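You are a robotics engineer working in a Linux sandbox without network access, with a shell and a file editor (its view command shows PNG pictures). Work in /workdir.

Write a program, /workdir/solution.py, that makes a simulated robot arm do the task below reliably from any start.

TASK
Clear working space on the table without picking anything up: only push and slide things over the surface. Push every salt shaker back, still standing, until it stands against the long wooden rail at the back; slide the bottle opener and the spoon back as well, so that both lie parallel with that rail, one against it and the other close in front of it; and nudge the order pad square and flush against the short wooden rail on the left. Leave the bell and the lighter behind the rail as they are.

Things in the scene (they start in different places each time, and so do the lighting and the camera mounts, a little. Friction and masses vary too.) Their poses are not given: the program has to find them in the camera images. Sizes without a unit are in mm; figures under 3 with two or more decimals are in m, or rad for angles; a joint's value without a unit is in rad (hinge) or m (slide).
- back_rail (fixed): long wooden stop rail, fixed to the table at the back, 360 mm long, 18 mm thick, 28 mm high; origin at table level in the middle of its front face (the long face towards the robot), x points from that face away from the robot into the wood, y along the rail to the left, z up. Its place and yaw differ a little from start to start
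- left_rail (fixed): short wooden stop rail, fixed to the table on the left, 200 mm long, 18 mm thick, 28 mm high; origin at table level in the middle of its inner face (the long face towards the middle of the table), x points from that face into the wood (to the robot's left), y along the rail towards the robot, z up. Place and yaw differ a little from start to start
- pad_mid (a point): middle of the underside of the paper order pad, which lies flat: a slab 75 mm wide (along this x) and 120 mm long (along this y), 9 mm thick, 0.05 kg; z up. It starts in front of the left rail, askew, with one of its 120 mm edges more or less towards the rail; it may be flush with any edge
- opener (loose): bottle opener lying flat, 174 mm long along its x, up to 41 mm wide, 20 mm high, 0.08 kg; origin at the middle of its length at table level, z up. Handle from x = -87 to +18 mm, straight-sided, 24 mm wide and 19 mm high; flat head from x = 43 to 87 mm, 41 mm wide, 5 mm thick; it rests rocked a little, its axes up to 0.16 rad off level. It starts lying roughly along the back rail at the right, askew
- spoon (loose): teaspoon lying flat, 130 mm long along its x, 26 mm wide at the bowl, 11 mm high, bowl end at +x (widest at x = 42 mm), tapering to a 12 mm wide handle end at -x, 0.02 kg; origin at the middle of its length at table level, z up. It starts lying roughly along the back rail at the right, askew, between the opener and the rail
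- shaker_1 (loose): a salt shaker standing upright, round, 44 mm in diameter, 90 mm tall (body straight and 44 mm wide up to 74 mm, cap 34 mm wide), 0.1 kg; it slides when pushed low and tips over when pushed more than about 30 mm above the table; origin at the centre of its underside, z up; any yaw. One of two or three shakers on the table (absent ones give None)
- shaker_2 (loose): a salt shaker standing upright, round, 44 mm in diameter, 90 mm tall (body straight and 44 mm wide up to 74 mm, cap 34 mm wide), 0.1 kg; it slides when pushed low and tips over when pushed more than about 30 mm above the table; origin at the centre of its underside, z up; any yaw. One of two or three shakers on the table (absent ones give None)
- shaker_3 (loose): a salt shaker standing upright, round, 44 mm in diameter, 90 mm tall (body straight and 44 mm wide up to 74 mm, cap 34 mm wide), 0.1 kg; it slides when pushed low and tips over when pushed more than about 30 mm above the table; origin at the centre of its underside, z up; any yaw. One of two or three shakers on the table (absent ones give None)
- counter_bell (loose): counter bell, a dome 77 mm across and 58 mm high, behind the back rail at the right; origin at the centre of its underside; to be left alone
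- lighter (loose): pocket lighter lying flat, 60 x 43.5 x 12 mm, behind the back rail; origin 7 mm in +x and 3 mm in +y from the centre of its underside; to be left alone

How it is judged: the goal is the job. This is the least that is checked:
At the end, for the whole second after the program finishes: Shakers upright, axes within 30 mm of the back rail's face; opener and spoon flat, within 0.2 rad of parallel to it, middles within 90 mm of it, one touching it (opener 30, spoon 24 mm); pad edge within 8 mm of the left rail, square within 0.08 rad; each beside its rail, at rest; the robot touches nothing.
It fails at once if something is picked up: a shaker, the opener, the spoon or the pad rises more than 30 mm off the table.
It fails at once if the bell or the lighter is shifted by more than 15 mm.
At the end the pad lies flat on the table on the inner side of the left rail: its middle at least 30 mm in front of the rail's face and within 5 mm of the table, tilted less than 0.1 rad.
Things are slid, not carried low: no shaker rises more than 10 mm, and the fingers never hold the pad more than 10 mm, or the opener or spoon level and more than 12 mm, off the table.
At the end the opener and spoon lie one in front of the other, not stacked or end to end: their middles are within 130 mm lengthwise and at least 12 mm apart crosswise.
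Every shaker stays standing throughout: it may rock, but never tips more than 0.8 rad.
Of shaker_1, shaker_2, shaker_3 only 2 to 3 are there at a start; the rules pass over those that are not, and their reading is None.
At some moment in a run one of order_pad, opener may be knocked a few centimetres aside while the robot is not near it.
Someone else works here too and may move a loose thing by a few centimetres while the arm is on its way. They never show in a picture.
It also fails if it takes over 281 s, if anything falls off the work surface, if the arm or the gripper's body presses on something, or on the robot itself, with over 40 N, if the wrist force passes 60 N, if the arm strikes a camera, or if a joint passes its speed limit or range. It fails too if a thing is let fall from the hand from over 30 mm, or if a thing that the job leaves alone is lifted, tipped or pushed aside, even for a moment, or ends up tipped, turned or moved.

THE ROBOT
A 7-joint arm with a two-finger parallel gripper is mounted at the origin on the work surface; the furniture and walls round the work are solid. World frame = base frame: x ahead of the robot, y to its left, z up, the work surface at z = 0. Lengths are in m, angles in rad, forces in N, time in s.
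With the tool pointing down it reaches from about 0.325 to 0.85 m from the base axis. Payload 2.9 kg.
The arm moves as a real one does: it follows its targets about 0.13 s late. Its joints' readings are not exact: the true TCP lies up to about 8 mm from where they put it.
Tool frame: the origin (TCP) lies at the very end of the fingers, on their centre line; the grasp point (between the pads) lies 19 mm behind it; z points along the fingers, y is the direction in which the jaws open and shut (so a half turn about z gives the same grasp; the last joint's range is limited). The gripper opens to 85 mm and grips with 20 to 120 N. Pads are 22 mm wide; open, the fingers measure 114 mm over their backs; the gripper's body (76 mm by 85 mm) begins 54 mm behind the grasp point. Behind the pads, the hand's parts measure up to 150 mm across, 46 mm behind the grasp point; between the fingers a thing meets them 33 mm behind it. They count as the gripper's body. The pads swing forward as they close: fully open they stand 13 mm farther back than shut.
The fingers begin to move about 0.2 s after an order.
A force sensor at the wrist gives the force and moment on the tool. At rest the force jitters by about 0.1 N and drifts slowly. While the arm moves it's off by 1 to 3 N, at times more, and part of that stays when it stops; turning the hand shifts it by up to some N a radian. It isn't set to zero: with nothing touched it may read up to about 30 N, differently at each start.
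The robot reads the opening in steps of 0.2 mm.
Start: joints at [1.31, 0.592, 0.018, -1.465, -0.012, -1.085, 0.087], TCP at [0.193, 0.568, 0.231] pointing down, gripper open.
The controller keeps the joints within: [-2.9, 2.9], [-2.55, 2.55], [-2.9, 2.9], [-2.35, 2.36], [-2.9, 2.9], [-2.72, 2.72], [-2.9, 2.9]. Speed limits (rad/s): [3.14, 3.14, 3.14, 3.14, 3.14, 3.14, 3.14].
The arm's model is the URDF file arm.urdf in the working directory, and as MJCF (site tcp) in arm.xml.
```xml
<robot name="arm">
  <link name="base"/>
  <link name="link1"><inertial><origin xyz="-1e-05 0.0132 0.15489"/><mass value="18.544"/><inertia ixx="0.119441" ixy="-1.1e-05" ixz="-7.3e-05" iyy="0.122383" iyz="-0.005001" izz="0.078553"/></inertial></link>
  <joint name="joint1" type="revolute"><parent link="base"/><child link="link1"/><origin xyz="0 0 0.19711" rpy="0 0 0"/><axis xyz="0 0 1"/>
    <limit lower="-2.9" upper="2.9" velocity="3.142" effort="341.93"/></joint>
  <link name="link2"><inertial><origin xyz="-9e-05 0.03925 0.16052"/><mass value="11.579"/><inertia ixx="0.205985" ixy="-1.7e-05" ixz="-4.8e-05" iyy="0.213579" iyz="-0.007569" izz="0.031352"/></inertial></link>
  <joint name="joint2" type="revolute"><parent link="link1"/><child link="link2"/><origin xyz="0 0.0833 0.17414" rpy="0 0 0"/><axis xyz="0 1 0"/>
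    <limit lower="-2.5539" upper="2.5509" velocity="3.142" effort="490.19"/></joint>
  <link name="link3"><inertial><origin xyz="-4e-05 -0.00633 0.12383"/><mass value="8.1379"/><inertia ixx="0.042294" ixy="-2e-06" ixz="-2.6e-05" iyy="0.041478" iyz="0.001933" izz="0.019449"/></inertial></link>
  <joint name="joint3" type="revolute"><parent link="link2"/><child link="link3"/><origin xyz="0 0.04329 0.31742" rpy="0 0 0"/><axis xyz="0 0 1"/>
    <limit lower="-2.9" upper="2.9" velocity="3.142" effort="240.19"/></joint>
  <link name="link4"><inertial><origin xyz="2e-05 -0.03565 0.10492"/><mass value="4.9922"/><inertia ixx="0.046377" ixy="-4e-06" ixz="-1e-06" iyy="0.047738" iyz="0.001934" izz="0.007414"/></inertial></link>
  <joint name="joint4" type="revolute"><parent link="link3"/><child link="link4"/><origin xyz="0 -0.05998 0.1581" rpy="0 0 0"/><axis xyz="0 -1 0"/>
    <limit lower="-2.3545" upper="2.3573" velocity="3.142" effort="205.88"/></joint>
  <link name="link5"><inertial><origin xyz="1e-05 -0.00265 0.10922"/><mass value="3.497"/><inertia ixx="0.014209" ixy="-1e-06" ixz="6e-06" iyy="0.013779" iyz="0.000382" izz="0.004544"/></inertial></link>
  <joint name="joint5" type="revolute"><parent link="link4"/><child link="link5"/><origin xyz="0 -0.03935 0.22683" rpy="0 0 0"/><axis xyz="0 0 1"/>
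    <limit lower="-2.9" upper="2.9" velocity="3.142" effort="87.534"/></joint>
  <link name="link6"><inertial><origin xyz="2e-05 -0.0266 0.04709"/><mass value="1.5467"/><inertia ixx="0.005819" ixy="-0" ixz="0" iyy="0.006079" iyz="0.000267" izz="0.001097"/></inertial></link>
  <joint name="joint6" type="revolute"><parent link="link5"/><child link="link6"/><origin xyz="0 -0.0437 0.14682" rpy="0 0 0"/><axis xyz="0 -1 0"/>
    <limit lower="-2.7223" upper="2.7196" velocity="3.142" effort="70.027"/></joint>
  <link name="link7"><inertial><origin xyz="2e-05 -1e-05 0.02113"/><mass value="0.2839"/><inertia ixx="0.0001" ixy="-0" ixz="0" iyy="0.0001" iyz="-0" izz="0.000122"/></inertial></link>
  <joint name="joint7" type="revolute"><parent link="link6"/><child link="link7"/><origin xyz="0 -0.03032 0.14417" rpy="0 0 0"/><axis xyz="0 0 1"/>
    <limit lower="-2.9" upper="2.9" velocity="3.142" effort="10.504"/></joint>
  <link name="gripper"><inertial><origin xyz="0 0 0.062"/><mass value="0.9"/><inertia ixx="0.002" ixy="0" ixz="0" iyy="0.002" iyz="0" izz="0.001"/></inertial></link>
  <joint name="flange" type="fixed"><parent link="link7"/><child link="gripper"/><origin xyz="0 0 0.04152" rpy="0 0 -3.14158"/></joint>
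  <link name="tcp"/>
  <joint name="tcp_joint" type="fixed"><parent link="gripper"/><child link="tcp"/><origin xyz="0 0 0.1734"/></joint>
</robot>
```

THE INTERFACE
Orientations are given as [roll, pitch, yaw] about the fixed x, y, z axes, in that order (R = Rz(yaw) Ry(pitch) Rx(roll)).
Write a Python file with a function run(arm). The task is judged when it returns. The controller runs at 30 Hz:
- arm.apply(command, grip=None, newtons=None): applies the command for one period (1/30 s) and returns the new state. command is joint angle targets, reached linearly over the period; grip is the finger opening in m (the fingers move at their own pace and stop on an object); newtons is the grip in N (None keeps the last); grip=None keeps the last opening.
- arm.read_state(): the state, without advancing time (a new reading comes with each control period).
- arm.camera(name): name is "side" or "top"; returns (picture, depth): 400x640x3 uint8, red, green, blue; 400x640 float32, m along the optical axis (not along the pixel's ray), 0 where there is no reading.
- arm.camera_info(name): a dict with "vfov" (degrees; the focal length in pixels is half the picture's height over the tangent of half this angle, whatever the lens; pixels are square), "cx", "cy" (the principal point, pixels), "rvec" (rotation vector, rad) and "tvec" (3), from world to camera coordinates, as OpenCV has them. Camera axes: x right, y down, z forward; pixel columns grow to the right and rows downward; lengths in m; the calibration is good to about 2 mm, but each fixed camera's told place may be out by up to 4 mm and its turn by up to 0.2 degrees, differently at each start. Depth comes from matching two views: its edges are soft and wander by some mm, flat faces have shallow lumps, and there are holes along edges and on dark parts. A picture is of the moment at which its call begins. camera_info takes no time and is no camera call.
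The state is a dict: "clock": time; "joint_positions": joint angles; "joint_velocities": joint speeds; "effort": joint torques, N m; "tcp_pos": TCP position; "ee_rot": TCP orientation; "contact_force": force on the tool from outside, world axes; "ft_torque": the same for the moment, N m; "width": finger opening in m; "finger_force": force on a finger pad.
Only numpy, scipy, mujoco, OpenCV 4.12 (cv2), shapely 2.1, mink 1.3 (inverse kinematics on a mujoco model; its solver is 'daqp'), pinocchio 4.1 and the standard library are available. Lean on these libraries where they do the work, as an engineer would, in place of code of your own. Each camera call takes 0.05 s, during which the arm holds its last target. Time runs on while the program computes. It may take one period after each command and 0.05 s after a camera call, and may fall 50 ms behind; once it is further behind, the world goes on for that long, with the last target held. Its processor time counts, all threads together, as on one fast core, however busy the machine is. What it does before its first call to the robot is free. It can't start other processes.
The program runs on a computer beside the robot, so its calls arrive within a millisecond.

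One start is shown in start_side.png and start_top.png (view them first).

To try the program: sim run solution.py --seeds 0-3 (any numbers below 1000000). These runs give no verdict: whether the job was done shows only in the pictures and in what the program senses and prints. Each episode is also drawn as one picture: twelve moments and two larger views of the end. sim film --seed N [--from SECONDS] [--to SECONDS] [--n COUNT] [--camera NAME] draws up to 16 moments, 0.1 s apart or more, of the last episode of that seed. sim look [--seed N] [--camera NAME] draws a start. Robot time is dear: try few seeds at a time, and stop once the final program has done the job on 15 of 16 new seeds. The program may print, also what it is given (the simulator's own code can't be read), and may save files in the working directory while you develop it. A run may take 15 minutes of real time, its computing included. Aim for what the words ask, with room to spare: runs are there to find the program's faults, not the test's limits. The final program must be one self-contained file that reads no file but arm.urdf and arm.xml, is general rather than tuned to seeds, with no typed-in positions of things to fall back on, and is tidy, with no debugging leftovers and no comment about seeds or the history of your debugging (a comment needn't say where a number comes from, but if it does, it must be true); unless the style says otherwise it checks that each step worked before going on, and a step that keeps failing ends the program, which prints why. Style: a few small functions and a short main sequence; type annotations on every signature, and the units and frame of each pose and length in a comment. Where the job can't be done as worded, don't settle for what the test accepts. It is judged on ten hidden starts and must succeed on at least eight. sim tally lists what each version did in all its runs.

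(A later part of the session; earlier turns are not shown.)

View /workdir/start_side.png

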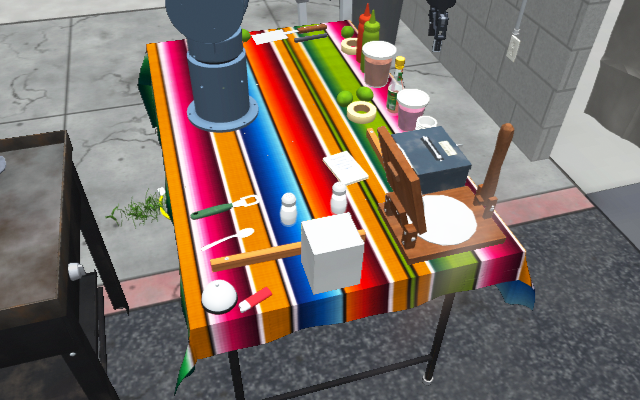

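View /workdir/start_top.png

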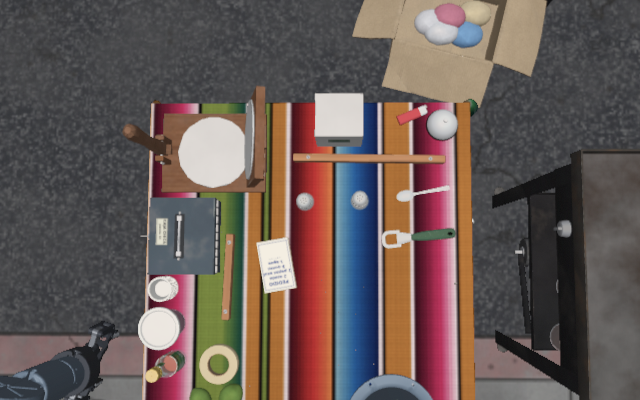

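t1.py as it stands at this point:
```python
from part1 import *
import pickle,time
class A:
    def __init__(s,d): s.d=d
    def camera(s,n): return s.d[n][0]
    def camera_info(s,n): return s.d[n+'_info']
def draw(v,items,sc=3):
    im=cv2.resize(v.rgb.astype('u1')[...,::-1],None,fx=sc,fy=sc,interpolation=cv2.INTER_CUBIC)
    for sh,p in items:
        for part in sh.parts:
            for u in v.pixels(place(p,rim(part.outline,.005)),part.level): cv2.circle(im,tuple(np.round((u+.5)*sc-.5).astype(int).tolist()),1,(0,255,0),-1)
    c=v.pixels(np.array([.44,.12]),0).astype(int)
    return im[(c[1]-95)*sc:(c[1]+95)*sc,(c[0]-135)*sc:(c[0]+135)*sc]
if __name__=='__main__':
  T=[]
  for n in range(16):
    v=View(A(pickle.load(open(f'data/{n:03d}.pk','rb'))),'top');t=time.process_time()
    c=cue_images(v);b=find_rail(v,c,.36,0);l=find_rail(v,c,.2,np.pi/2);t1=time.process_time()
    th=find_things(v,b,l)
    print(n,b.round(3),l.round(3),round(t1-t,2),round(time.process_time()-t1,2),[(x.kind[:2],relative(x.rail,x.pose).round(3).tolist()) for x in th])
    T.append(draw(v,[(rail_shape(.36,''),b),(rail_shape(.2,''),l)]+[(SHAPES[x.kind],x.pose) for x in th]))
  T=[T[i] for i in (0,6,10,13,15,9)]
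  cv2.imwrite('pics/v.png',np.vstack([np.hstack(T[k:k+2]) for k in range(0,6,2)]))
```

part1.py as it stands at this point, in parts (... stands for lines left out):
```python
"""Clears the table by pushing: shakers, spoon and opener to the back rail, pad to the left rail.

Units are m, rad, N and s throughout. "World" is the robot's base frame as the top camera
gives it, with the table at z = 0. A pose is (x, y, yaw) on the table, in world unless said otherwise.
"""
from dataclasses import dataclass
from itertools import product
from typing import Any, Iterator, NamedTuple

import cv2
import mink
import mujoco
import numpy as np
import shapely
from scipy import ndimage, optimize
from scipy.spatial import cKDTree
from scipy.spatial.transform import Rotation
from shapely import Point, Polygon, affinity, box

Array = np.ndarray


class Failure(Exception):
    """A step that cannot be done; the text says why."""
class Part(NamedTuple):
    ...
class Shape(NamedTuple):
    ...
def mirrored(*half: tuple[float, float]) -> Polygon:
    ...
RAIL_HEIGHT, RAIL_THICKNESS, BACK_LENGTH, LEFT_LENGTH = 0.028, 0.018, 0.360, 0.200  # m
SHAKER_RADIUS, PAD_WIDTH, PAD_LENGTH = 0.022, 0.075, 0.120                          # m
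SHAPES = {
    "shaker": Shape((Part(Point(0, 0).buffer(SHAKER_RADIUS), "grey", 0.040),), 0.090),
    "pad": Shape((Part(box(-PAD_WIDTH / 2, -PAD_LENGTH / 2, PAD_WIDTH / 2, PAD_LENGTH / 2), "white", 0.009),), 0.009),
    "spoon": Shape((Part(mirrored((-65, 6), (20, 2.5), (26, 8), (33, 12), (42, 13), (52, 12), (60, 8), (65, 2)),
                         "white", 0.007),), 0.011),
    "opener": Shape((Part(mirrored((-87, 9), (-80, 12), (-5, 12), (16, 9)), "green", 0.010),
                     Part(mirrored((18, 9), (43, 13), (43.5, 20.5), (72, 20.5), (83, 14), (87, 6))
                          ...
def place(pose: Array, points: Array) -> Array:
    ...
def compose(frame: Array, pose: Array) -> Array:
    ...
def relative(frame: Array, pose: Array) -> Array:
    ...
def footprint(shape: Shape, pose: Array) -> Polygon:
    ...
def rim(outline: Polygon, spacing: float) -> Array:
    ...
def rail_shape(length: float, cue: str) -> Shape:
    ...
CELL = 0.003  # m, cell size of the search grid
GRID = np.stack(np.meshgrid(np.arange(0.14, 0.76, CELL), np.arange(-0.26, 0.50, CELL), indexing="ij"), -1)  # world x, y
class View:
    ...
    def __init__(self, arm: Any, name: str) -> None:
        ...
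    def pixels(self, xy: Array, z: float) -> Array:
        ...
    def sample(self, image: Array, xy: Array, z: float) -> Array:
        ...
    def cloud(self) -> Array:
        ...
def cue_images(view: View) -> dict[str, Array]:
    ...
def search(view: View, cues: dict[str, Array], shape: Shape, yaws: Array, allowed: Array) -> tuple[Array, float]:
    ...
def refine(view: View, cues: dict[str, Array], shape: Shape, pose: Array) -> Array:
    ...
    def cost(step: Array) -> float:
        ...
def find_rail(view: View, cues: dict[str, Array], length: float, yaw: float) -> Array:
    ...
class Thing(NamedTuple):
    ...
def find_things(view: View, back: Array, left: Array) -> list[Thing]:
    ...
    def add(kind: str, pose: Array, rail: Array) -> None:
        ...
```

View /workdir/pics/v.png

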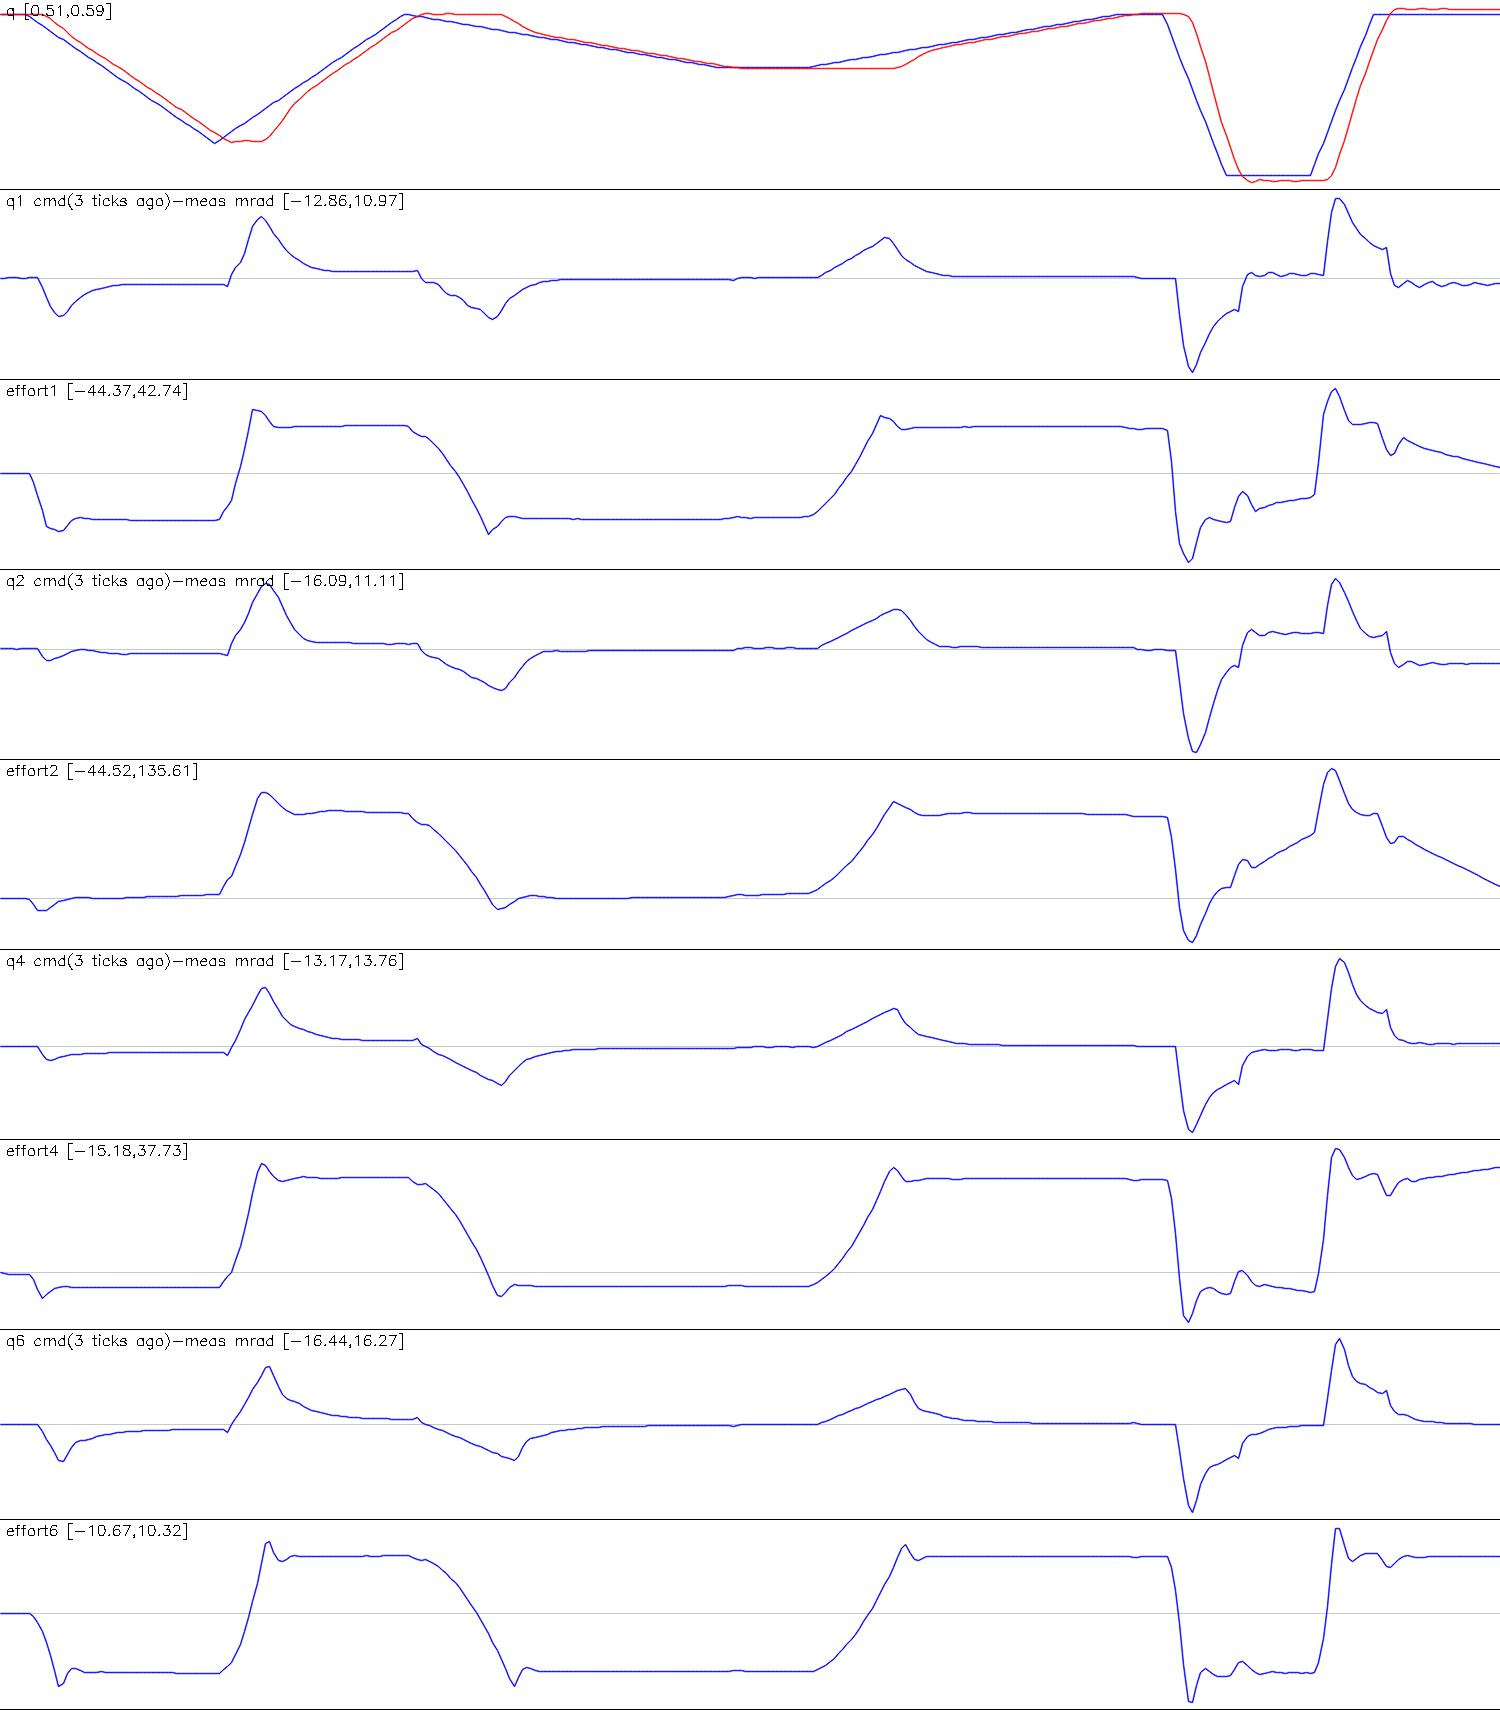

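```bash
cd /workdir; cat > part2.py <<'E'


def clutter_points(view: View, things: list[Thing]) -> Array:
    """World points (n, 3) on and below everything tall that is not one of the loose `things`."""
    points = view.cloud().reshape(-1, 3)
    points = points[(points[:, 2] > 0.04) & (points[:, 0] > 0.25) & (np.abs(points[:, 1]) < 0.45)]
    loose = shapely.union_all([footprint(SHAPES[t.kind], t.pose) for t in things]).buffer(0.02)
    tops = points[~shapely.contains_xy(loose, points[:, 0], points[:, 1])]
    columns = np.vstack([tops * [1, 1, share] for share in np.linspace(0, 1, 30)])
    return np.unique(np.round(columns / 0.005), axis=0) * 0.005


def something_moved(before: View, now: View) -> bool:
    """Whether two side pictures differ on the table, leaving out what the dark or nearer robot hides."""
    x, y, z = before.cloud().transpose(2, 0, 1)
    on_table = (x > 0.25) & (y > -0.2) & (np.abs(z - 0.04) < 0.055)
    in_view = (now.depth > before.depth - 0.03) & (now.rgb.max(axis=2) > 120)
    changed = on_table & in_view & (np.abs(now.rgb - before.rgb).max(axis=2) > 60)
    print('    changed px', ndimage.binary_opening(changed, np.ones((3, 3))).sum()) #DEBUG
    return ndimage.binary_opening(changed, np.ones((3, 3))).sum() > 20


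# ---------------------------------------------------------------- the hand
# A stance is (x, y, z, yaw, back, left, opening): the world point midway between the two fingertips' leading
# edges, the world direction they face, the lean of the wrist backwards and to the left, and the jaw opening.

TICK = 1 / 30                                  # s
FINGER_WIDTH, FINGER_THICKNESS = 0.022, 0.008  # m, at the tip
HOVER = 0.14                                   # m, fingertip height that clears every loose thing
PARK = np.array([0.28, -0.24, 0.18, -0.3, 0, 0, 0.04])  # stance out of both cameras' way
UP = np.array([0, 0, 1.0, 0, 0, 0, 0])


def ahead(yaw: float) -> Array:
    """Change of stance for 1 m along the world direction `yaw`."""
    return np.array([np.cos(yaw), np.sin(yaw), 0, 0, 0, 0, 0])


def tip_setback(opening: float) -> float:
    """How far (m) the fingertips stand behind the TCP: they swing on an arc, 13 mm back when fully open."""
    return 0.0572 - np.sqrt(0.0575 ** 2 - (opening / 2 - 0.0057) ** 2)


def tool_pose(stance: Array) -> tuple[Array, Array]:
    """World position and rotation matrix of the TCP in a stance."""
    rotation = Rotation.from_euler("ZXY", [stance[3], np.pi - stance[5], stance[4]]).as_matrix()
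    return stance[:3] - rotation @ [FINGER_WIDTH / 2, 0, -tip_setback(stance[6])], rotation


@cache
def hand_points(opening_mm: int) -> Array:
    """Points (n, 3; m, tool frame) on a rough model of the fingers, their links, the gripper's body and the wrist."""
    y, back = opening_mm / 2, 1000 * tip_setback(opening_mm / 1000)
    slabs = [(Polygon([(y, back), (y + 8, back), (y + 14.5, back + 20), (y + 14.5, back + 38), (y, back + 38)]), 11),
             (LineString([(y + 8, back + 44), (y + 25, back + 51), (56 + 0.16 * y, 88 + 0.5 * y)]).buffer(7), 14),
             (LineString([(y + 7.5, back + 44.5), (13, 102)]).buffer(6), 19.5),
             (box(0, 73, 42.5, 175), 38), (box(0, 175, 50, 300), 50)]  # mm: (sideways, behind the TCP), half depth
    half = np.vstack([[(x, u, -v) for u, v in rim(outline, depth / 3) for x in np.linspace(-depth, depth, 4)]
                      for outline, depth in slabs]) / 1000
    return np.vstack([half, half * [1, -1, 1]])


def hand_cloud(stance: Array) -> Array:
    """World points (n, 3) on the hand in a stance."""
    position, rotation = tool_pose(stance)
    return hand_points(round(stance[6] * 1000)) @ rotation.T + position


def ease(duration: float) -> Array:
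    """Progress from 0 to 1 at each control period of a smooth move of `duration` s."""
    return 0.5 - 0.5 * np.cos(np.linspace(0, np.pi, int(duration / TICK) + 2)[1:])


class Hand:
    """Moves the arm through stances and feels for contact."""

    def __init__(self, arm: Any) -> None:
        self.arm, self.state = arm, arm.read_state()
        self.joints = np.array(self.state["joint_positions"])  # rad, as last commanded
        self.stance = PARK
        self.offset = np.zeros(3)  # m: where the joint readings put a point, less where it is in world
        model = mujoco.MjModel.from_xml_path("arm.xml")
        self.chain = mink.Configuration(model)
        self.tool = mink.FrameTask("tcp", "site", position_cost=1.0, orientation_cost=0.5)
        self.flat_wrist = mink.PostureTask(model, cost=np.array([0, 0, 0, 0, 0.02, 0, 0]))
        self.flat_wrist.set_target(np.zeros(7))
        self.limits = [mink.ConfigurationLimit(model, min_distance_from_limits=0.025),
                       mink.VelocityLimit(model, {f"joint{i}": 0.2 for i in range(1, 8)})]

    def solve(self, stance: Array, rounds: int = 25) -> Array | None:
        """Joint angles for a stance, found from the present ones; None if it is out of reach."""
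        position, rotation = tool_pose(stance)
        self.tool.set_target(mink.SE3.from_rotation_and_translation(mink.SO3.from_matrix(rotation),
                                                                    position + self.offset))
        self.chain.update(self.joints)
        for _ in range(rounds):
            change = mink.solve_ik(self.chain, [self.tool, self.flat_wrist], 1.0, "daqp", 1e-6, limits=self.limits)
            self.chain.integrate_inplace(change, 1.0)
        return self.chain.q if np.linalg.norm(self.tool.compute_error(self.chain)) < 0.001 else None

    def command(self, joints: Array | None, stance: Array) -> None:
        if joints is None:
            raise Failure(f"the arm cannot reach {np.round(stance[:3], 3)}")
        self.joints, self.stance = joints, stance
        self.state = self.arm.apply(joints, grip=stance[6], newtons=20)

    def rest(self, duration: float = 0.3) -> Array:
        """Holds still for `duration` s and returns the wrist force (N, world) at the end of it."""
        forces = []
        for _ in range(round(duration / TICK)):
            self.command(self.joints, self.stance)
            forces.append(self.state["contact_force"])
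        return np.mean(forces[-3:], axis=0)

    def swing(self, stance: Array) -> None:
        """Moves to a stance high above the table, straight in joint space."""
        start, goal = self.joints, self.solve(stance)
        if goal is None:
            raise Failure(f"the arm cannot reach {np.round(stance[:3], 3)}")
        for share in ease(0.5 + np.abs(goal - start).max()):
            self.command(start + share * (goal - start), stance)
        self.rest()

    def follow(self, stances: Array, speed: float, limit: float = np.inf) -> bool:
        """Moves through `stances` at a mean `speed` (m/s); backs off and is False if it meets over `limit` N."""
        path = np.vstack([self.stance, stances])
        along = np.cumsum(np.linalg.norm(np.diff(path[:, :4] * [1, 1, 1, 0.1], axis=0, prepend=0), axis=1))
        along -= along[0]
        free, passed = self.state["contact_force"], [self.stance]
        for share in ease(0.2 + along[-1] / speed):
            passed.append(np.array([np.interp(share * along[-1], along, column) for column in path.T]))
            self.command(self.solve(passed[-1], 2), passed[-1])
            if np.linalg.norm(self.state["contact_force"] - free) > limit:
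                for stance in passed[-3:-12:-2]:
                    self.command(self.solve(stance, 2), stance)
                return False
        return True

    def feel(self, direction: Array, distance: float, speed: float, force: float = 2.0) -> Array | None:
        """Creeps up to `distance` m along a change of stance until it meets `force` N.

        Returns the fingertips' world point (3,) by the joint readings at that moment, or None if nothing was met.
        """
        free = self.rest()
        for _ in range(int(distance / speed / TICK)):
            stance = self.stance + direction * speed * TICK
            self.command(self.solve(stance, 2), stance)
            if (free - self.state["contact_force"]) @ direction[:3] > force:
                return self.state["tcp_pos"] - self.offset + stance[:3] - tool_pose(stance)[0]
        return None

    def calibrate(self, direction: Array, surface: Array, distance: float, speed: float) -> None:
        """Touches a surface through the world point `surface` (3,) and corrects the offset along `direction`."""
        touched = self.feel(direction, distance, speed)
        if touched is None:
            raise Failure(f"felt nothing where a surface should be, at {np.round(surface, 3)}")
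        error = (touched - surface) @ direction[:3]
        print('    calib', direction[:3].round(1), round(error*1000,1), self.offset.round(4)) #DEBUG
        self.offset = self.offset + error * direction[:3]
        self.stance = self.stance - error * direction
        self.follow(self.stance - 0.016 * direction, 0.08)


def calibrate_on_rail(hand: Hand, back: Array) -> None:
    """Ties the joint readings to the camera by touching the top, face and right end of the back rail (world pose)."""
    end, middle = -BACK_LENGTH / 2, RAIL_THICKNESS / 2

    def stance(x: float, y: float, z: float, turn: float = 0.0) -> Array:
        """Stance with shut jaws at a point in the rail's frame."""
        return np.array([*place(back, [x, y]), z, back[2] + turn, 0, 0, 0])

    top = stance(middle + FINGER_WIDTH / 2, end + 0.018, RAIL_HEIGHT)
    hand.swing(top + 0.06 * UP)
    hand.follow(top + 0.011 * UP, 0.08)
    hand.calibrate(-UP, top[:3], 0.025, 0.007)
    for contact in (stance(0, end + 0.025, 0.019), stance(middle, end, 0.019, np.pi / 2)):
        start = contact - 0.020 * ahead(contact[3])
        hand.follow([hand.stance * (1 - UP) + 0.045 * UP, start * (1 - UP) + 0.045 * UP], 0.10)
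        hand.follow(start, 0.05)
        hand.calibrate(ahead(contact[3]), contact[:3], 0.040, 0.012)
    hand.follow(hand.stance + 0.08 * UP, 0.15)


# ---------------------------------------------------------------- planning

OPENER_GAP = 0.005   # m left between the opener and the spoon
CREEP = 0.005        # m before the rail at which a push slows down to feel for it
ROOMY, TIGHT = 0.007, 0.003  # m of clearance that a push should have, and must have
LANES = {"shaker": (0.0, 0.155), "pad": (-0.035, 0.035),  # m along its rail between which a thing's middle is aimed
         "spoon": (-0.113, -0.090), "opener": (-0.120, -0.105)}
STATIONS = {"pad": ((0.042, -0.042), (0.028, -0.028)),    # m along a flat thing where the two fingers meet it
            "spoon": ((0.042, -0.022), (0.034, -0.016)),
            "opener": ((0.056, -0.036), (0.034, -0.045), (0.010, -0.050))}


class Push(NamedTuple):
    thing: Thing
    poses: Array    # (n, 3) world poses of the thing along the push
    stances: Array  # (n, 7) stances that go with them
    run_up: float   # m behind the thing at which the fingers come down
    to_rail: bool   # whether the push ends by feeling the rail


def resting_pose(thing: Thing) -> Array:
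    """Where a thing belongs, in its rail's frame, if it keeps its place along the rail."""
    _, y, yaw = relative(thing.rail, thing.pose)
    square = {"shaker": yaw, "pad": np.round(yaw / (np.pi / 2)) * np.pi / 2}.get(thing.kind, np.sign(yaw) * np.pi / 2)
    depth = footprint(SHAPES[thing.kind], np.array([0, 0, square])).bounds[2]
    if thing.kind == "opener":
        depth += 2 * footprint(SHAPES["spoon"], np.zeros(3)).bounds[3] + OPENER_GAP
    return np.array([-depth, y, square])


def in_place(thing: Thing) -> bool:
    gap, _, skew = resting_pose(thing) - relative(thing.rail, thing.pose)
    most_gap, most_skew, most_along = {"shaker": (0.004, np.inf, 0.172), "pad": (0.003, 0.035, 0.080),
                                       "spoon": (0.005, 0.10, 0.165), "opener": (0.009, 0.10, 0.165)}[thing.kind]
    return gap < most_gap and abs(skew) < most_skew and abs(resting_pose(thing)[1]) < most_along


def slide(thing: Thing, goal: Array) -> Array:
    """World poses (n, 3) that take a thing to `goal` (in its rail's frame), turning early on the way."""
    start, shares = relative(thing.rail, thing.pose), np.linspace(0, 1, 16)
    blend = np.column_stack([shares, shares, np.minimum(shares / 0.6, 1)])
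    return np.array([compose(thing.rail, pose) for pose in start + blend * (goal - start)])


def shaker_pushes(thing: Thing, goal: Array) -> Iterator[Push]:
    """Ways to push a shaker in the notch between the fingertips, leaning so that only they touch it, low down."""
    poses, opening = slide(thing, goal), 0.028
    for left, twist, back, floor in product((0, 0.2, -0.2, 0.4, -0.4), (0, -0.3, 0.3), (0.5, 0.42, 0.34), (0.006, 0.014)):
        yaw = thing.rail[2] + twist
        notch = np.sqrt(SHAKER_RADIUS ** 2 - (opening / 2 * np.cos(left)) ** 2)
        stance = np.array([0, 0, 0, yaw, back, left, opening])
        stance[2] = floor - hand_cloud(stance)[:, 2].min()
        stance -= notch * ahead(yaw)
        points = hand_cloud(stance)
        radius, height = np.hypot(points[:, 0], points[:, 1]), points[:, 2]
        body = (radius < SHAKER_RADIUS + 0.002) & (height > 0.037) & (height < 0.078)
        cap = (radius < 0.017 + 0.003) & (height > 0.037) & (height < 0.094)
        if stance[2] < 0.024 and not (body | cap).any():
            yield Push(thing, poses, stance + np.pad(poses[:, :2], ((0, 0), (0, 5))), 0.012, True)


def flat_pushes(thing: Thing, goal: Array, towards_rail: bool = True) -> Iterator[Push]:
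    """Ways to push a flat thing with upright fingers, one on each side of its middle."""
    poses = slide(thing, goal)
    turn = goal[2] + (0 if towards_rail else np.pi)  # the thing's yaw as seen along the push
    outline = footprint(SHAPES[thing.kind], np.array([0, 0, turn]))
    for stations, run_up in product(STATIONS[thing.kind], (0.014, 0.008)):
        right, left = sorted(np.array(stations) * (1 if thing.kind == "pad" else np.sin(turn)))
        tips = np.array([[(outline & box(-1, y - FINGER_THICKNESS / 2, 1, y + FINGER_THICKNESS / 2)).bounds[0], y]
                         for y in (right, left)])
        if np.isnan(tips).any():
            continue
        span = tips[1] - tips[0]
        hold = compose(np.array([0, 0, -turn]), np.array([*tips.mean(axis=0), -np.arctan2(*span)]))
        stances = np.array([[x, y, 0.0025, yaw, 0, 0, np.hypot(*span) - FINGER_THICKNESS]
                            for x, y, yaw in (compose(pose, hold) for pose in poses)])
        stances[:, 3] -= 2 * np.pi * np.round(stances[0, 3] / (2 * np.pi))
        if not towards_rail:  # the same fingers seen from their other side, which spares the wrist a half turn
            stances[:, 3] -= np.pi * np.sign(stances[0, 3])
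            stances += FINGER_WIDTH * np.array([ahead(yaw) for yaw in stances[:, 3]])
        yield Push(thing, poses, stances, run_up if towards_rail else -run_up, towards_rail and thing.kind != "opener")


def pushes_home(thing: Thing) -> Iterator[Push]:
    """Ways to push a thing to where it belongs, the most direct first."""
    goal = resting_pose(thing)
    slant = 0.3 * max(goal[0] - relative(thing.rail, thing.pose)[0], 0)  # m that a push may stray sideways
    lane = np.clip(np.clip(goal[1], *LANES[thing.kind]), goal[1] - slant, goal[1] + slant)
    for y in lane + np.array([0, 0.01, -0.01, 0.02, -0.02, 0.035, -0.035]):
        target = np.array([goal[0], y, goal[2]])
        if abs(y - goal[1]) < slant + 1e-6 and in_place(thing._replace(pose=compose(thing.rail, target + 0))):
            yield from (shaker_pushes if thing.kind == "shaker" else flat_pushes)(thing, target)


def pushes_away(thing: Thing) -> Iterator[Push]:
    """Ways to push a flat thing 35 mm away from its rail."""
    x, y, _ = relative(thing.rail, thing.pose)
    return flat_pushes(thing, np.array([x - 0.035, y, resting_pose(thing)[2]]), towards_rail=False)


def solid_points(shape: Shape, pose: Array) -> Array:
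    """World points (n, 3) that fill a shape standing at a world pose."""
    outline = footprint(shape, pose)
    xy = np.vstack([rim(outline, 0.003), GRID[shapely.contains_xy(outline, GRID[..., 0], GRID[..., 1])]])
    return np.vstack([np.column_stack([xy, np.full(len(xy), z)]) for z in np.arange(shape.height, 0, -0.004)])


def landing(push: Push) -> Array:
    """The stance in which the fingers come down behind the thing."""
    return push.stances[0] - push.run_up * ahead(push.stances[0, 3])


def leaving(push: Push, stance: Array) -> Array:
    """Stances (2, 7) that take the fingers from `stance` back off the thing and then up."""
    clear = stance - 0.014 * np.sign(push.run_up) * ahead(stance[3]) + 0.008 * UP
    return np.array([clear, clear * (1 - UP) + HOVER * UP])


def best_push(hand: Hand, pushes: Iterator[Push], others: list[Thing], fixed: Array) -> tuple[Push | None, float]:
    """The first roomy one of `pushes`, or else the roomiest, and its clearance (m) from `others` and `fixed` points."""
    tree = cKDTree(np.vstack([fixed, *[solid_points(SHAPES[t.kind], t.pose) for t in others]]))
    taken = shapely.union_all([footprint(SHAPES[t.kind], t.pose) for t in others])
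    best, best_room, lane_room = None, TIGHT, {}
    for push in pushes:
        lane = tuple(push.poses[-1])
        if lane not in lane_room:
            gaps = [taken.distance(footprint(SHAPES[push.thing.kind], pose)) for pose in push.poses]
            lane_room[lane] = min(gaps[1:]) + 0.004 if min(gaps[4:]) > 0 else 0
        room = min(lane_room[lane], ROOMY)
        down = np.linspace(landing(push) * (1 - UP) + HOVER * UP, landing(push), 10)
        for stance in [*push.stances, *down, *np.linspace(*leaving(push, push.stances[-1]), 10)]:
            if room <= best_room:
                break
            room = min(room, tree.query(hand_cloud(stance), distance_upper_bound=ROOMY)[0].min())
        if room > best_room and all(hand.solve(stance - 0.004 * ahead(stance[3])) is not None
                                    for stance in down[[-1, 5, 0]]):
            best, best_room = push, room
            if room >= ROOMY:
                break
    return best, best_room


def next_push(hand: Hand, things: list[Thing], fixed: Array) -> Push:
    """The push to make now; `fixed` holds world points (n, 3) on the rails and the clutter."""
    order = ["spoon", "opener", "shaker", "pad"]
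    waiting = sorted((t for t in things if not in_place(t)), key=lambda t: (order.index(t.kind), -t.pose[1]))
    options = [(t, pushes_home(t)) for t in waiting if not (t.kind == "opener" and waiting[0].kind == "spoon")]
    if waiting[0].kind == "spoon":  # the opener may lie too close for the fingers to get behind the spoon
        options += [(t, pushes_away(t)) for t in things if t.kind == "opener"]
    found = []
    for thing, pushes in options:
        if found and thing.kind == "opener" and waiting[0].kind == "spoon":
            break
        push, room = best_push(hand, pushes, [t for t in things if t is not thing], fixed)
        if push is not None:
            found.append((room, push))
        if room >= ROOMY:
            break
    if not found:
        raise Failure("no room for the hand behind: " + ", ".join(t.kind for t in waiting))
    hand.room = max(f[0] for f in found) #DEBUG
    return max(found, key=lambda option: option[0])[1]


# ---------------------------------------------------------------- the job

MOST_PUSHES = 16   # about 13 s each
LAST_START = 255   # s on the clock after which no push is begun


def make_push(hand: Hand, push: Push, side: View) -> str:
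    """Makes a push unless the table no longer looks as in the side picture `side`; says how it ended."""
    start, forward = landing(push), np.sign(push.run_up) * ahead(push.stances[0, 3])
    hand.swing(start * (1 - UP) + HOVER * UP)
    outcome = "something moved"
    if not something_moved(side, View(hand.arm, "side")):
        hand.follow(start * (1 - UP) + 0.035 * UP, 0.12)
        hand.rest(0.2)
        if not something_moved(side, View(hand.arm, "side")):
            if push.thing.kind != "shaker":
                hand.follow(start * (1 - UP) + 0.005 * UP, 0.04)
                hand.calibrate(-UP, start[:3] * [1, 1, 0], 0.012, 0.004)
            # Landing on a slope gets the joints past their static friction before the fingers skim the table.
            hand.follow(start + abs(push.run_up) / 2 * forward, 0.025)
            hand.rest(0.1)
            if not something_moved(side, View(hand.arm, "side")):
                outcome = stroke(hand, push)
    away = leaving(push, hand.stance)
    if outcome != "something moved":
        hand.follow(away[0], 0.03)
    hand.follow(hand.stance * (1 - UP) + HOVER * UP, 0.15)
    return outcome


def stroke(hand: Hand, push: Push) -> str:
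    """Pushes the thing along its planned poses, feeling for the rail at the end; says how it ended."""
    normal = ahead(push.thing.rail[2])
    held_back = CREEP * np.linspace(0, 1, len(push.stances))[:, None] * normal * push.to_rail
    if not hand.follow(push.stances - held_back, 0.03, limit=6.0):
        return "blocked"
    if not push.to_rail:
        hand.rest()
        return "pushed"
    felt = hand.feel(normal, CREEP + 0.008, 0.006, force=2.5)
    if felt is not None: print('    felt at', round((felt-push.stances[-1,:3])@normal[:3]*1000,1)) #DEBUG
    return "rail not felt" if felt is None else "felt the rail"


def clear_table(arm: Any) -> None:
    top = View(arm, "top")
    cues = cue_images(top)
    back, left = find_rail(top, cues, BACK_LENGTH, 0.0), find_rail(top, cues, LEFT_LENGTH, np.pi / 2)
    first_seen = find_things(top, back, left)
    fixed = np.vstack([clutter_points(top, first_seen), solid_points(rail_shape(BACK_LENGTH, "wood"), back),
                       solid_points(rail_shape(LEFT_LENGTH, "wood"), left)])
    report(first_seen) #DEBUG
    hand = Hand(arm)
    hand.swing(PARK)
    calibrate_on_rail(hand, back)
    for count in range(MOST_PUSHES + 1):
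        hand.swing(PARK)
        side, top = View(arm, "side"), View(arm, "top")
        things = find_things(top, back, left)
        report(things) #DEBUG
        if len(things) != len(first_seen):
            raise Failure("the number of standing shakers has changed")
        if all(map(in_place, things)):
            print("Done: everything is in place.")
            return
        if count == MOST_PUSHES or hand.state["clock"] > LAST_START:
            break
        push = next_push(hand, things, fixed)
        print('    plan', push.thing.kind, push.stances[0].round(3), push.run_up, round(hand.room,4)) #DEBUG
        outcome = make_push(hand, push, side)
        print(f"{hand.state['clock']:.0f} s, {push.thing.kind}: {outcome}")
    raise Failure("still out of place after many pushes: " + ", ".join(t.kind for t in things if not in_place(t)))


def run(arm: Any) -> None:
    try:
        clear_table(arm)
    except Failure as failure:
        print(f"Stopped: {failure}.")
E
sed -i 's/^from dataclasses import dataclass/from functools import cache/; s/from shapely import Point, Polygon, affinity, box/from shapely import LineString, Point, Polygon, box/; /print(.   ., kind/d' part1.py
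cat > dbg.py <<'E'


def report(things):
    print('   ',' | '.join('%s %.1f %.0f %.3f'%(t.kind[:2],*((resting_pose(t)-relative(t.rail,t.pose))*[1000,0,-1]+resting_pose(t)*[0,1000,0])) for t in sorted(things,key=lambda t:(t.kind,t.pose[1]))))
E
cat part1.py part2.py dbg.py > dev.py
cat > t2.py <<'E'
from dev import *
import pickle,time,sys,dev
from t1 import A
from multiprocessing import Pool
class Arm(A):
    def read_state(s): return s.d['state']
    def apply(s,q,**k): return s.d['state']
def job(a):
    n,k=a;rng=np.random.default_rng(n*100+k)
    arm=Arm(pickle.load(open(f'data/{n:03d}.pk','rb')));v=View(arm,'top');c=cue_images(v)
    b=find_rail(v,c,.36,0);l=find_rail(v,c,.2,np.pi/2);th=find_things(v,b,l)
    fixed=np.vstack([clutter_points(v,th),solid_points(rail_shape(.36,''),b),solid_points(rail_shape(.2,''),l)])
    h=Hand(arm);h.swing(PARK);out=f'{n}.{k} '
    if k:
        while 1:
            i=rng.integers(len(th));an=rng.uniform(0,6.28);d=np.r_[rng.uniform(.02,.04)*np.array([np.cos(an),np.sin(an)]),rng.uniform(-.2,.2)]
            t=th[i]._replace(pose=th[i].pose+d);f=footprint(SHAPES[t.kind],t.pose)
            if all(f.distance(footprint(SHAPES[o.kind],o.pose))>.003 for j,o in enumerate(th) if j!=i):break
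        th[i]=t;out+=f'[{t.kind} {d.round(3)}] '
    ok=True
    for it in range(10):
        if all(map(in_place,th)):break
        t0=time.process_time()
        try: p=next_push(h,th,fixed)
        except Failure as e: out+=' FAIL '+str(e)+str([(t.kind[:2],relative(t.rail,t.pose).round(3).tolist()) for t in th]);ok=False;break
        s=p.stances[0];out+=f' {p.thing.kind[:2]}{"-" if p.run_up<0 else ""}({h.room*1000:.0f}'+(f' z{s[2]*1000:.0f} {s[3]-b[2]:.1f} {s[4]} {s[5]}' if p.thing.kind=='shaker' else '')+f' {time.process_time()-t0:.1f}s)'
        th=[t._replace(pose=p.poses[-1]) if t is p.thing else t for t in th]
    return out
if __name__=='__main__':
    with Pool(4) as P:
        for o in P.imap(job,[(n,k) for k in eval(sys.argv[1]) for n in range(16)]): print(o)
E
OMP_NUM_THREADS=1 python t2.py [0]
```

```text
0.0  sp(7 0.1s) op(7 0.1s) pa(7 2.3s) FAIL no room for the hand behind: shaker, shaker, shaker[('sh', [-0.134, 0.012, 0.09]), ('sh', [-0.102, 0.15, 0.041]), ('sh', [-0.103, 0.078, 0.029]), ('pa', [-0.037, 0.007, 0.0]), ('op', [-0.052, -0.12, 1.571]), ('sp', [-0.013, -0.113, 1.571])]
1.0  sp(7 0.1s) op(7 0.1s) sh(7 z17 0.0 0.5 0.0 0.1s) sh(7 z21 0.0 0.34 0.0 0.2s) pa(7 0.1s)
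2.0  sp(7 0.1s) op(7 0.1s) pa(7 2.6s) sh(3 z23 0.0 0.42 0.4 2.0s) FAIL no room for the hand behind: shaker, shaker[('sh', [-0.022, 0.134, -0.012]), ('sh', [-0.107, 0.014, 0.028]), ('sh', [-0.112, 0.08, 0.079]), ('pa', [-0.038, 0.008, 0.0]), ('op', [-0.052, -0.12, 1.571]), ('sp', [-0.013, -0.113, 1.571])]
3.0  sp(7 0.1s) op(7 0.1s) sh(7 z21 -0.3 0.5 0.2 0.1s) sh(7 z17 0.0 0.34 0.2 2.9s) pa(7 0.1s)
4.0  sp(7 0.1s) op(7 0.1s) sh(7 z17 0.0 0.5 0.0 0.1s) sh(7 z15 0.0 0.42 0.0 0.1s) pa(7 0.1s)
5.0  sp(7 0.1s) op(7 0.1s) sh(7 z21 -0.3 0.5 0.2 0.2s) sh(7 z21 0.0 0.34 0.0 0.1s) pa(7 0.1s)
6.0  sp(7 0.1s) op(7 0.1s) pa(7 3.2s) sh(5 z21 0.3 0.34 0.0 2.7s) sh(7 z17 0.0 0.5 0.0 0.0s)
7.0  sp(7 0.0s) op(7 0.0s) pa(7 1.7s) FAIL no room for the hand behind: shaker, shaker, shaker[('sh', [-0.138, 0.073, 0.051]), ('sh', [-0.122, 0.007, 0.04]), ('sh', [-0.099, 0.142, 0.016]), ('pa', [-0.038, -0.02, 0.0]), ('op', [-0.051, -0.12, 1.571]), ('sp', [-0.013, -0.113, 1.571])]
8.0  sp(7 0.1s) op(7 0.1s) pa(7 2.4s) sh(4 z19 0.0 0.42 0.2 2.4s) sh(7 z23 0.3 0.42 0.4 1.4s) sh(7 z15 0.0 0.42 0.0 0.1s)
9.0  sp(7 0.0s) op(7 0.0s) pa(7 1.7s) FAIL no room for the hand behind: shaker, shaker, shaker[('sh', [-0.076, 0.152, -0.045]), ('sh', [-0.125, 0.023, -0.033]), ('sh', [-0.084, 0.087, 0.015]), ('pa', [-0.038, 0.035, 0.0]), ('op', [-0.051, -0.114, 1.571]), ('sp', [-0.013, -0.11, 1.571])]
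10.0  sp(7 0.0s) op(7 0.0s) sh(7 z15 0.3 0.42 0.0 0.1s) sh(7 z17 -0.3 0.5 0.0 0.1s) pa(7 0.0s)
11.0  sp(7 0.1s) op(7 0.0s) sh(7 z17 0.0 0.5 0.0 0.0s) sh(7 z15 0.0 0.42 0.0 0.1s) pa(7 0.0s)
12.0  sp(7 0.1s) op(7 0.1s) pa(7 2.3s) FAIL no room for the hand behind: shaker, shaker, shaker[('sh', [-0.085, 0.009, 0.026]), ('sh', [-0.126, 0.072, 0.088]), ('sh', [-0.108, 0.136, 0.034]), ('pa', [-0.037, -0.032, 0.0]), ('op', [-0.052, -0.12, 1.571]), ('sp', [-0.013, -0.113, 1.571])]
13.0  sp(7 0.0s) op(7 0.0s) pa(7 1.7s) FAIL no room for the hand behind: shaker, shaker, shaker[('sh', [-0.128, 0.01, 0.075]), ('sh', [-0.098, 0.076, 0.041]), ('sh', [-0.084, 0.139, 0.029]), ('pa', [-0.037, -0.035, 0.0]), ('op', [-0.051, -0.12, 1.571]), ('sp', [-0.013, -0.119, 1.571])]
14.0  sp(7 0.1s) op(7 0.1s) pa(7 3.3s) sh(5 z19 0.0 0.42 0.2 3.1s) sh(4 z21 0.0 0.5 0.2 2.1s) sh(7 z21 0.0 0.34 0.0 0.2s)
15.0  sp(7 0.1s) op(7 0.1s) pa(7 3.1s) FAIL no room for the hand behind: shaker, shaker, shaker[('sh', [-0.131, 0.14, 0.091]), ('sh', [-0.093, 0.073, 0.067]), ('sh', [-0.115, 0.009, 0.057]), ('pa', [-0.037, 0.001, 0.0]), ('op', [-0.052, -0.12, 1.571]), ('sp', [-0.013, -0.118, 1.571])]
```

```bash
cd /workdir; cat > t3.py <<'E'
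from dev import *
def sd(P,c):
    r=np.hypot(P[:,0]-c[0],P[:,1]-c[1]) if len(c)==2 else np.abs(P[:,1]-c[0]);z=P[:,2]
    f=lambda R,H:np.hypot(np.maximum(r-R,0),np.maximum(z-H,0))+np.minimum(np.maximum(r-R,z-H),0)
    return np.minimum(f(.022,.076),f(.017,.09))
for opening in .02,.028:
 for left,twist,back in product((0,.2,.3,.4,.5),(0,-.3,-.5),(.5,.4,.3)):
    notch = np.sqrt(SHAKER_RADIUS ** 2 - (opening / 2 * np.cos(left)) ** 2)
    s=np.array([0,0,0,twist,back,left,opening]);s[2]=.005-hand_cloud(s)[:,2].min();s-=notch*ahead(twist);P=hand_cloud(s)
    p,R=tool_pose(s);w=p-.359*R[:,2]
    print(opening,left,twist,back,'z %.0f self %.1f passR60 %.0f levelR %.0f levelL %.0f  reach %.0f'%(s[2]*1e3,sd(P[P[:,2]>.037],[0,0]).min()*1e3,sd(P,[-.06]).min()*1e3,sd(P,[0,-.06]).min()*1e3,sd(P,[0,.06]).min()*1e3,1e3*np.linalg.norm(w+[.455,.065,-.371])))
E
python t3.py
```

```text
0.02 0 0 0.5 z 16 self 11.7 passR60 -15 levelR 19 levelL 19  reach 266
0.02 0 0 0.4 z 14 self 7.3 passR60 -13 levelR 12 levelL 12  reach 294
0.02 0 0 0.3 z 12 self -0.1 passR60 -13 levelR 6 levelL 6  reach 326
0.02 0 -0.3 0.5 z 16 self 11.7 passR60 2 levelR 33 levelL 4  reach 294
0.02 0 -0.3 0.4 z 14 self 7.3 passR60 1 levelR 27 levelL 1  reach 316
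0.02 0 -0.3 0.3 z 12 self -0.1 passR60 -1 levelR 19 levelL -3  reach 342
0.02 0 -0.5 0.5 z 16 self 11.7 passR60 16 levelR 38 levelL -6  reach 325
0.02 0 -0.5 0.4 z 14 self 7.3 passR60 13 levelR 35 levelL -10  reach 341
0.02 0 -0.5 0.3 z 12 self -0.1 passR60 10 levelR 27 levelL -12  reach 360
0.02 0.2 0 0.5 z 19 self 9.1 passR60 -2 levelR 25 levelL 14  reach 287
0.02 0.2 0 0.4 z 17 self 6.0 passR60 -1 levelR 24 levelL 6  reach 315
0.02 0.2 0 0.3 z 15 self 2.0 passR60 0 levelR 20 levelL -1  reach 346
0.02 0.2 -0.3 0.5 z 19 self 9.1 passR60 18 levelR 33 levelL -4  reach 339
0.02 0.2 -0.3 0.4 z 17 self 6.0 passR60 17 levelR 33 levelL -5  reach 360
0.02 0.2 -0.3 0.3 z 15 self 2.0 passR60 15 levelR 30 levelL -7  reach 385
0.02 0.2 -0.5 0.5 z 19 self 9.1 passR60 29 levelR 38 levelL -10  reach 379
0.02 0.2 -0.5 0.4 z 17 self 6.0 passR60 27 levelR 38 levelL -14  reach 395
0.02 0.2 -0.5 0.3 z 15 self 2.0 passR60 24 levelR 36 levelL -19  reach 414
0.02 0.3 0 0.5 z 20 self 7.2 passR60 4 levelR 26 levelL 11  reach 303
0.02 0.3 0 0.4 z 18 self 5.5 passR60 6 levelR 26 levelL 4  reach 330
0.02 0.3 0 0.3 z 16 self 1.6 passR60 7 levelR 24 levelL -1  reach 360
0.02 0.3 -0.3 0.5 z 20 self 7.2 passR60 24 levelR 33 levelL -3  reach 363
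0.02 0.3 -0.3 0.4 z 18 self 5.5 passR60 23 levelR 33 levelL -9  reach 385
0.02 0.3 -0.3 0.3 z 16 self 1.6 passR60 22 levelR 33 levelL -10  reach 409
0.02 0.3 -0.5 0.5 z 20 self 7.2 passR60 33 levelR 39 levelL -11  reach 406
0.02 0.3 -0.5 0.4 z 18 self 5.5 passR60 32 levelR 39 levelL -16  reach 423
0.02 0.3 -0.5 0.3 z 16 self 1.6 passR60 30 levelR 39 levelL -20  reach 442
0.02 0.4 0 0.5 z 21 self 5.6 passR60 10 levelR 26 levelL 10  reach 320
0.02 0.4 0 0.4 z 20 self 5.4 passR60 12 levelR 26 levelL 3  reach 347
0.02 0.4 0 0.3 z 18 self 1.5 passR60 14 levelR 26 levelL -3  reach 377
0.02 0.4 -0.3 0.5 z 21 self 5.6 passR60 29 levelR 34 levelL -3  reach 388
0.02 0.4 -0.3 0.4 z 20 self 5.4 passR60 29 levelR 34 levelL -11  reach 409
0.02 0.4 -0.3 0.3 z 18 self 1.5 passR60 28 levelR 34 levelL -13  reach 433
0.02 0.4 -0.5 0.5 z 21 self 5.6 passR60 34 levelR 39 levelL -12  reach 434
0.02 0.4 -0.5 0.4 z 20 self 5.4 passR60 34 levelR 39 levelL -16  reach 451
0.02 0.4 -0.5 0.3 z 18 self 1.5 passR60 34 levelR 39 levelL -19  reach 470
0.02 0.5 0 0.5 z 23 self 5.6 passR60 16 levelR 27 levelL 10  reach 340
0.02 0.5 0 0.4 z 21 self 4.2 passR60 18 levelR 27 levelL 2  reach 366
0.02 0.5 0 0.3 z 19 self 1.6 passR60 20 levelR 27 levelL -4  reach 395
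0.02 0.5 -0.3 0.5 z 23 self 5.6 passR60 29 levelR 35 levelL -3  reach 413
0.02 0.5 -0.3 0.4 z 21 self 4.2 passR60 29 levelR 35 levelL -10  reach 435
0.02 0.5 -0.3 0.3 z 19 self 1.6 passR60 29 levelR 35 levelL -12  reach 458
0.02 0.5 -0.5 0.5 z 23 self 5.6 passR60 34 levelR 40 levelL -12  reach 462
0.02 0.5 -0.5 0.4 z 21 self 4.2 passR60 34 levelR 40 levelL -16  reach 479
0.02 0.5 -0.5 0.3 z 19 self 1.6 passR60 34 levelR 40 levelL -20  reach 498
0.028 0 0 0.5 z 16 self 10.7 passR60 -16 levelR 16 levelL 16  reach 268
0.028 0 0 0.4 z 14 self 4.6 passR60 -15 levelR 10 levelL 10  reach 297
0.028 0 0 0.3 z 12 self -1.1 passR60 -13 levelR 5 levelL 5  reach 329
0.028 0 -0.3 0.5 z 16 self 10.7 passR60 0 levelR 28 levelL 1  reach 296
0.028 0 -0.3 0.4 z 14 self 4.6 passR60 -1 levelR 24 levelL -3  reach 319
0.028 0 -0.3 0.3 z 12 self -1.1 passR60 -2 levelR 17 levelL -7  reach 344
0.028 0 -0.5 0.5 z 16 self 10.7 passR60 13 levelR 33 levelL -11  reach 326
0.028 0 -0.5 0.4 z 14 self 4.6 passR60 10 levelR 32 levelL -14  reach 342
0.028 0 -0.5 0.3 z 12 self -1.1 passR60 7 levelR 24 levelL -15  reach 362
0.028 0.2 0 0.5 z 20 self 6.2 passR60 -3 levelR 20 levelL 12  reach 290
0.028 0.2 0 0.4 z 18 self 4.6 passR60 -2 levelR 19 levelL 4  reach 318
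0.028 0.2 0 0.3 z 16 self 0.8 passR60 -1 levelR 16 levelL -4  reach 348
0.028 0.2 -0.3 0.5 z 20 self 6.2 passR60 14 levelR 28 levelL -4  reach 340
0.028 0.2 -0.3 0.4 z 18 self 4.6 passR60 13 levelR 28 levelL -6  reach 362
0.028 0.2 -0.3 0.3 z 16 self 0.8 passR60 12 levelR 28 levelL -11  reach 387
0.028 0.2 -0.5 0.5 z 20 self 6.2 passR60 25 levelR 34 levelL -14  reach 380
0.028 0.2 -0.5 0.4 z 18 self 4.6 passR60 23 levelR 34 levelL -18  reach 396
0.028 0.2 -0.5 0.3 z 16 self 0.8 passR60 20 levelR 34 levelL -21  reach 416
0.028 0.3 0 0.5 z 21 self 4.5 passR60 2 levelR 21 levelL 9  reach 305
0.028 0.3 0 0.4 z 19 self 3.7 passR60 3 levelR 21 levelL 4  reach 332
0.028 0.3 0 0.3 z 18 self -0.3 passR60 5 levelR 20 levelL -3  reach 362
0.028 0.3 -0.3 0.5 z 21 self 4.5 passR60 20 levelR 29 levelL -5  reach 364
0.028 0.3 -0.3 0.4 z 19 self 3.7 passR60 19 levelR 29 levelL -9  reach 386
0.028 0.3 -0.3 0.3 z 18 self -0.3 passR60 18 levelR 29 levelL -11  reach 410
0.028 0.3 -0.5 0.5 z 21 self 4.5 passR60 28 levelR 34 levelL -15  reach 407
0.028 0.3 -0.5 0.4 z 19 self 3.7 passR60 28 levelR 34 levelL -18  reach 424
0.028 0.3 -0.5 0.3 z 18 self -0.3 passR60 26 levelR 34 levelL -20  reach 443
0.028 0.4 0 0.5 z 23 self 3.0 passR60 8 levelR 22 levelL 8  reach 322
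0.028 0.4 0 0.4 z 21 self 2.9 passR60 9 levelR 22 levelL 1  reach 349
0.028 0.4 0 0.3 z 19 self -0.5 passR60 11 levelR 22 levelL -3  reach 378
0.028 0.4 -0.3 0.5 z 23 self 3.0 passR60 24 levelR 30 levelL -6  reach 389
0.028 0.4 -0.3 0.4 z 21 self 2.9 passR60 24 levelR 30 levelL -10  reach 411
0.028 0.4 -0.3 0.3 z 19 self -0.5 passR60 24 levelR 30 levelL -12  reach 434
0.028 0.4 -0.5 0.5 z 23 self 3.0 passR60 29 levelR 35 levelL -14  reach 435
0.028 0.4 -0.5 0.4 z 21 self 2.9 passR60 29 levelR 35 levelL -18  reach 452
0.028 0.4 -0.5 0.3 z 19 self -0.5 passR60 29 levelR 35 levelL -20  reach 471
0.028 0.5 0 0.5 z 24 self 1.8 passR60 13 levelR 23 levelL 8  reach 341
0.028 0.5 0 0.4 z 23 self 1.9 passR60 15 levelR 23 levelL 0  reach 368
0.028 0.5 0 0.3 z 21 self -0.3 passR60 16 levelR 23 levelL -3  reach 396
0.028 0.5 -0.3 0.5 z 24 self 1.8 passR60 26 levelR 31 levelL -5  reach 414
0.028 0.5 -0.3 0.4 z 23 self 1.9 passR60 26 levelR 31 levelL -9  reach 435
0.028 0.5 -0.3 0.3 z 21 self -0.3 passR60 26 levelR 31 levelL -11  reach 459
0.028 0.5 -0.5 0.5 z 24 self 1.8 passR60 30 levelR 36 levelL -14  reach 462
0.028 0.5 -0.5 0.4 z 23 self 1.9 passR60 30 levelR 36 levelL -18  reach 480
0.028 0.5 -0.5 0.3 z 21 self -0.3 passR60 30 levelR 36 levelL -21  reach 499
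```

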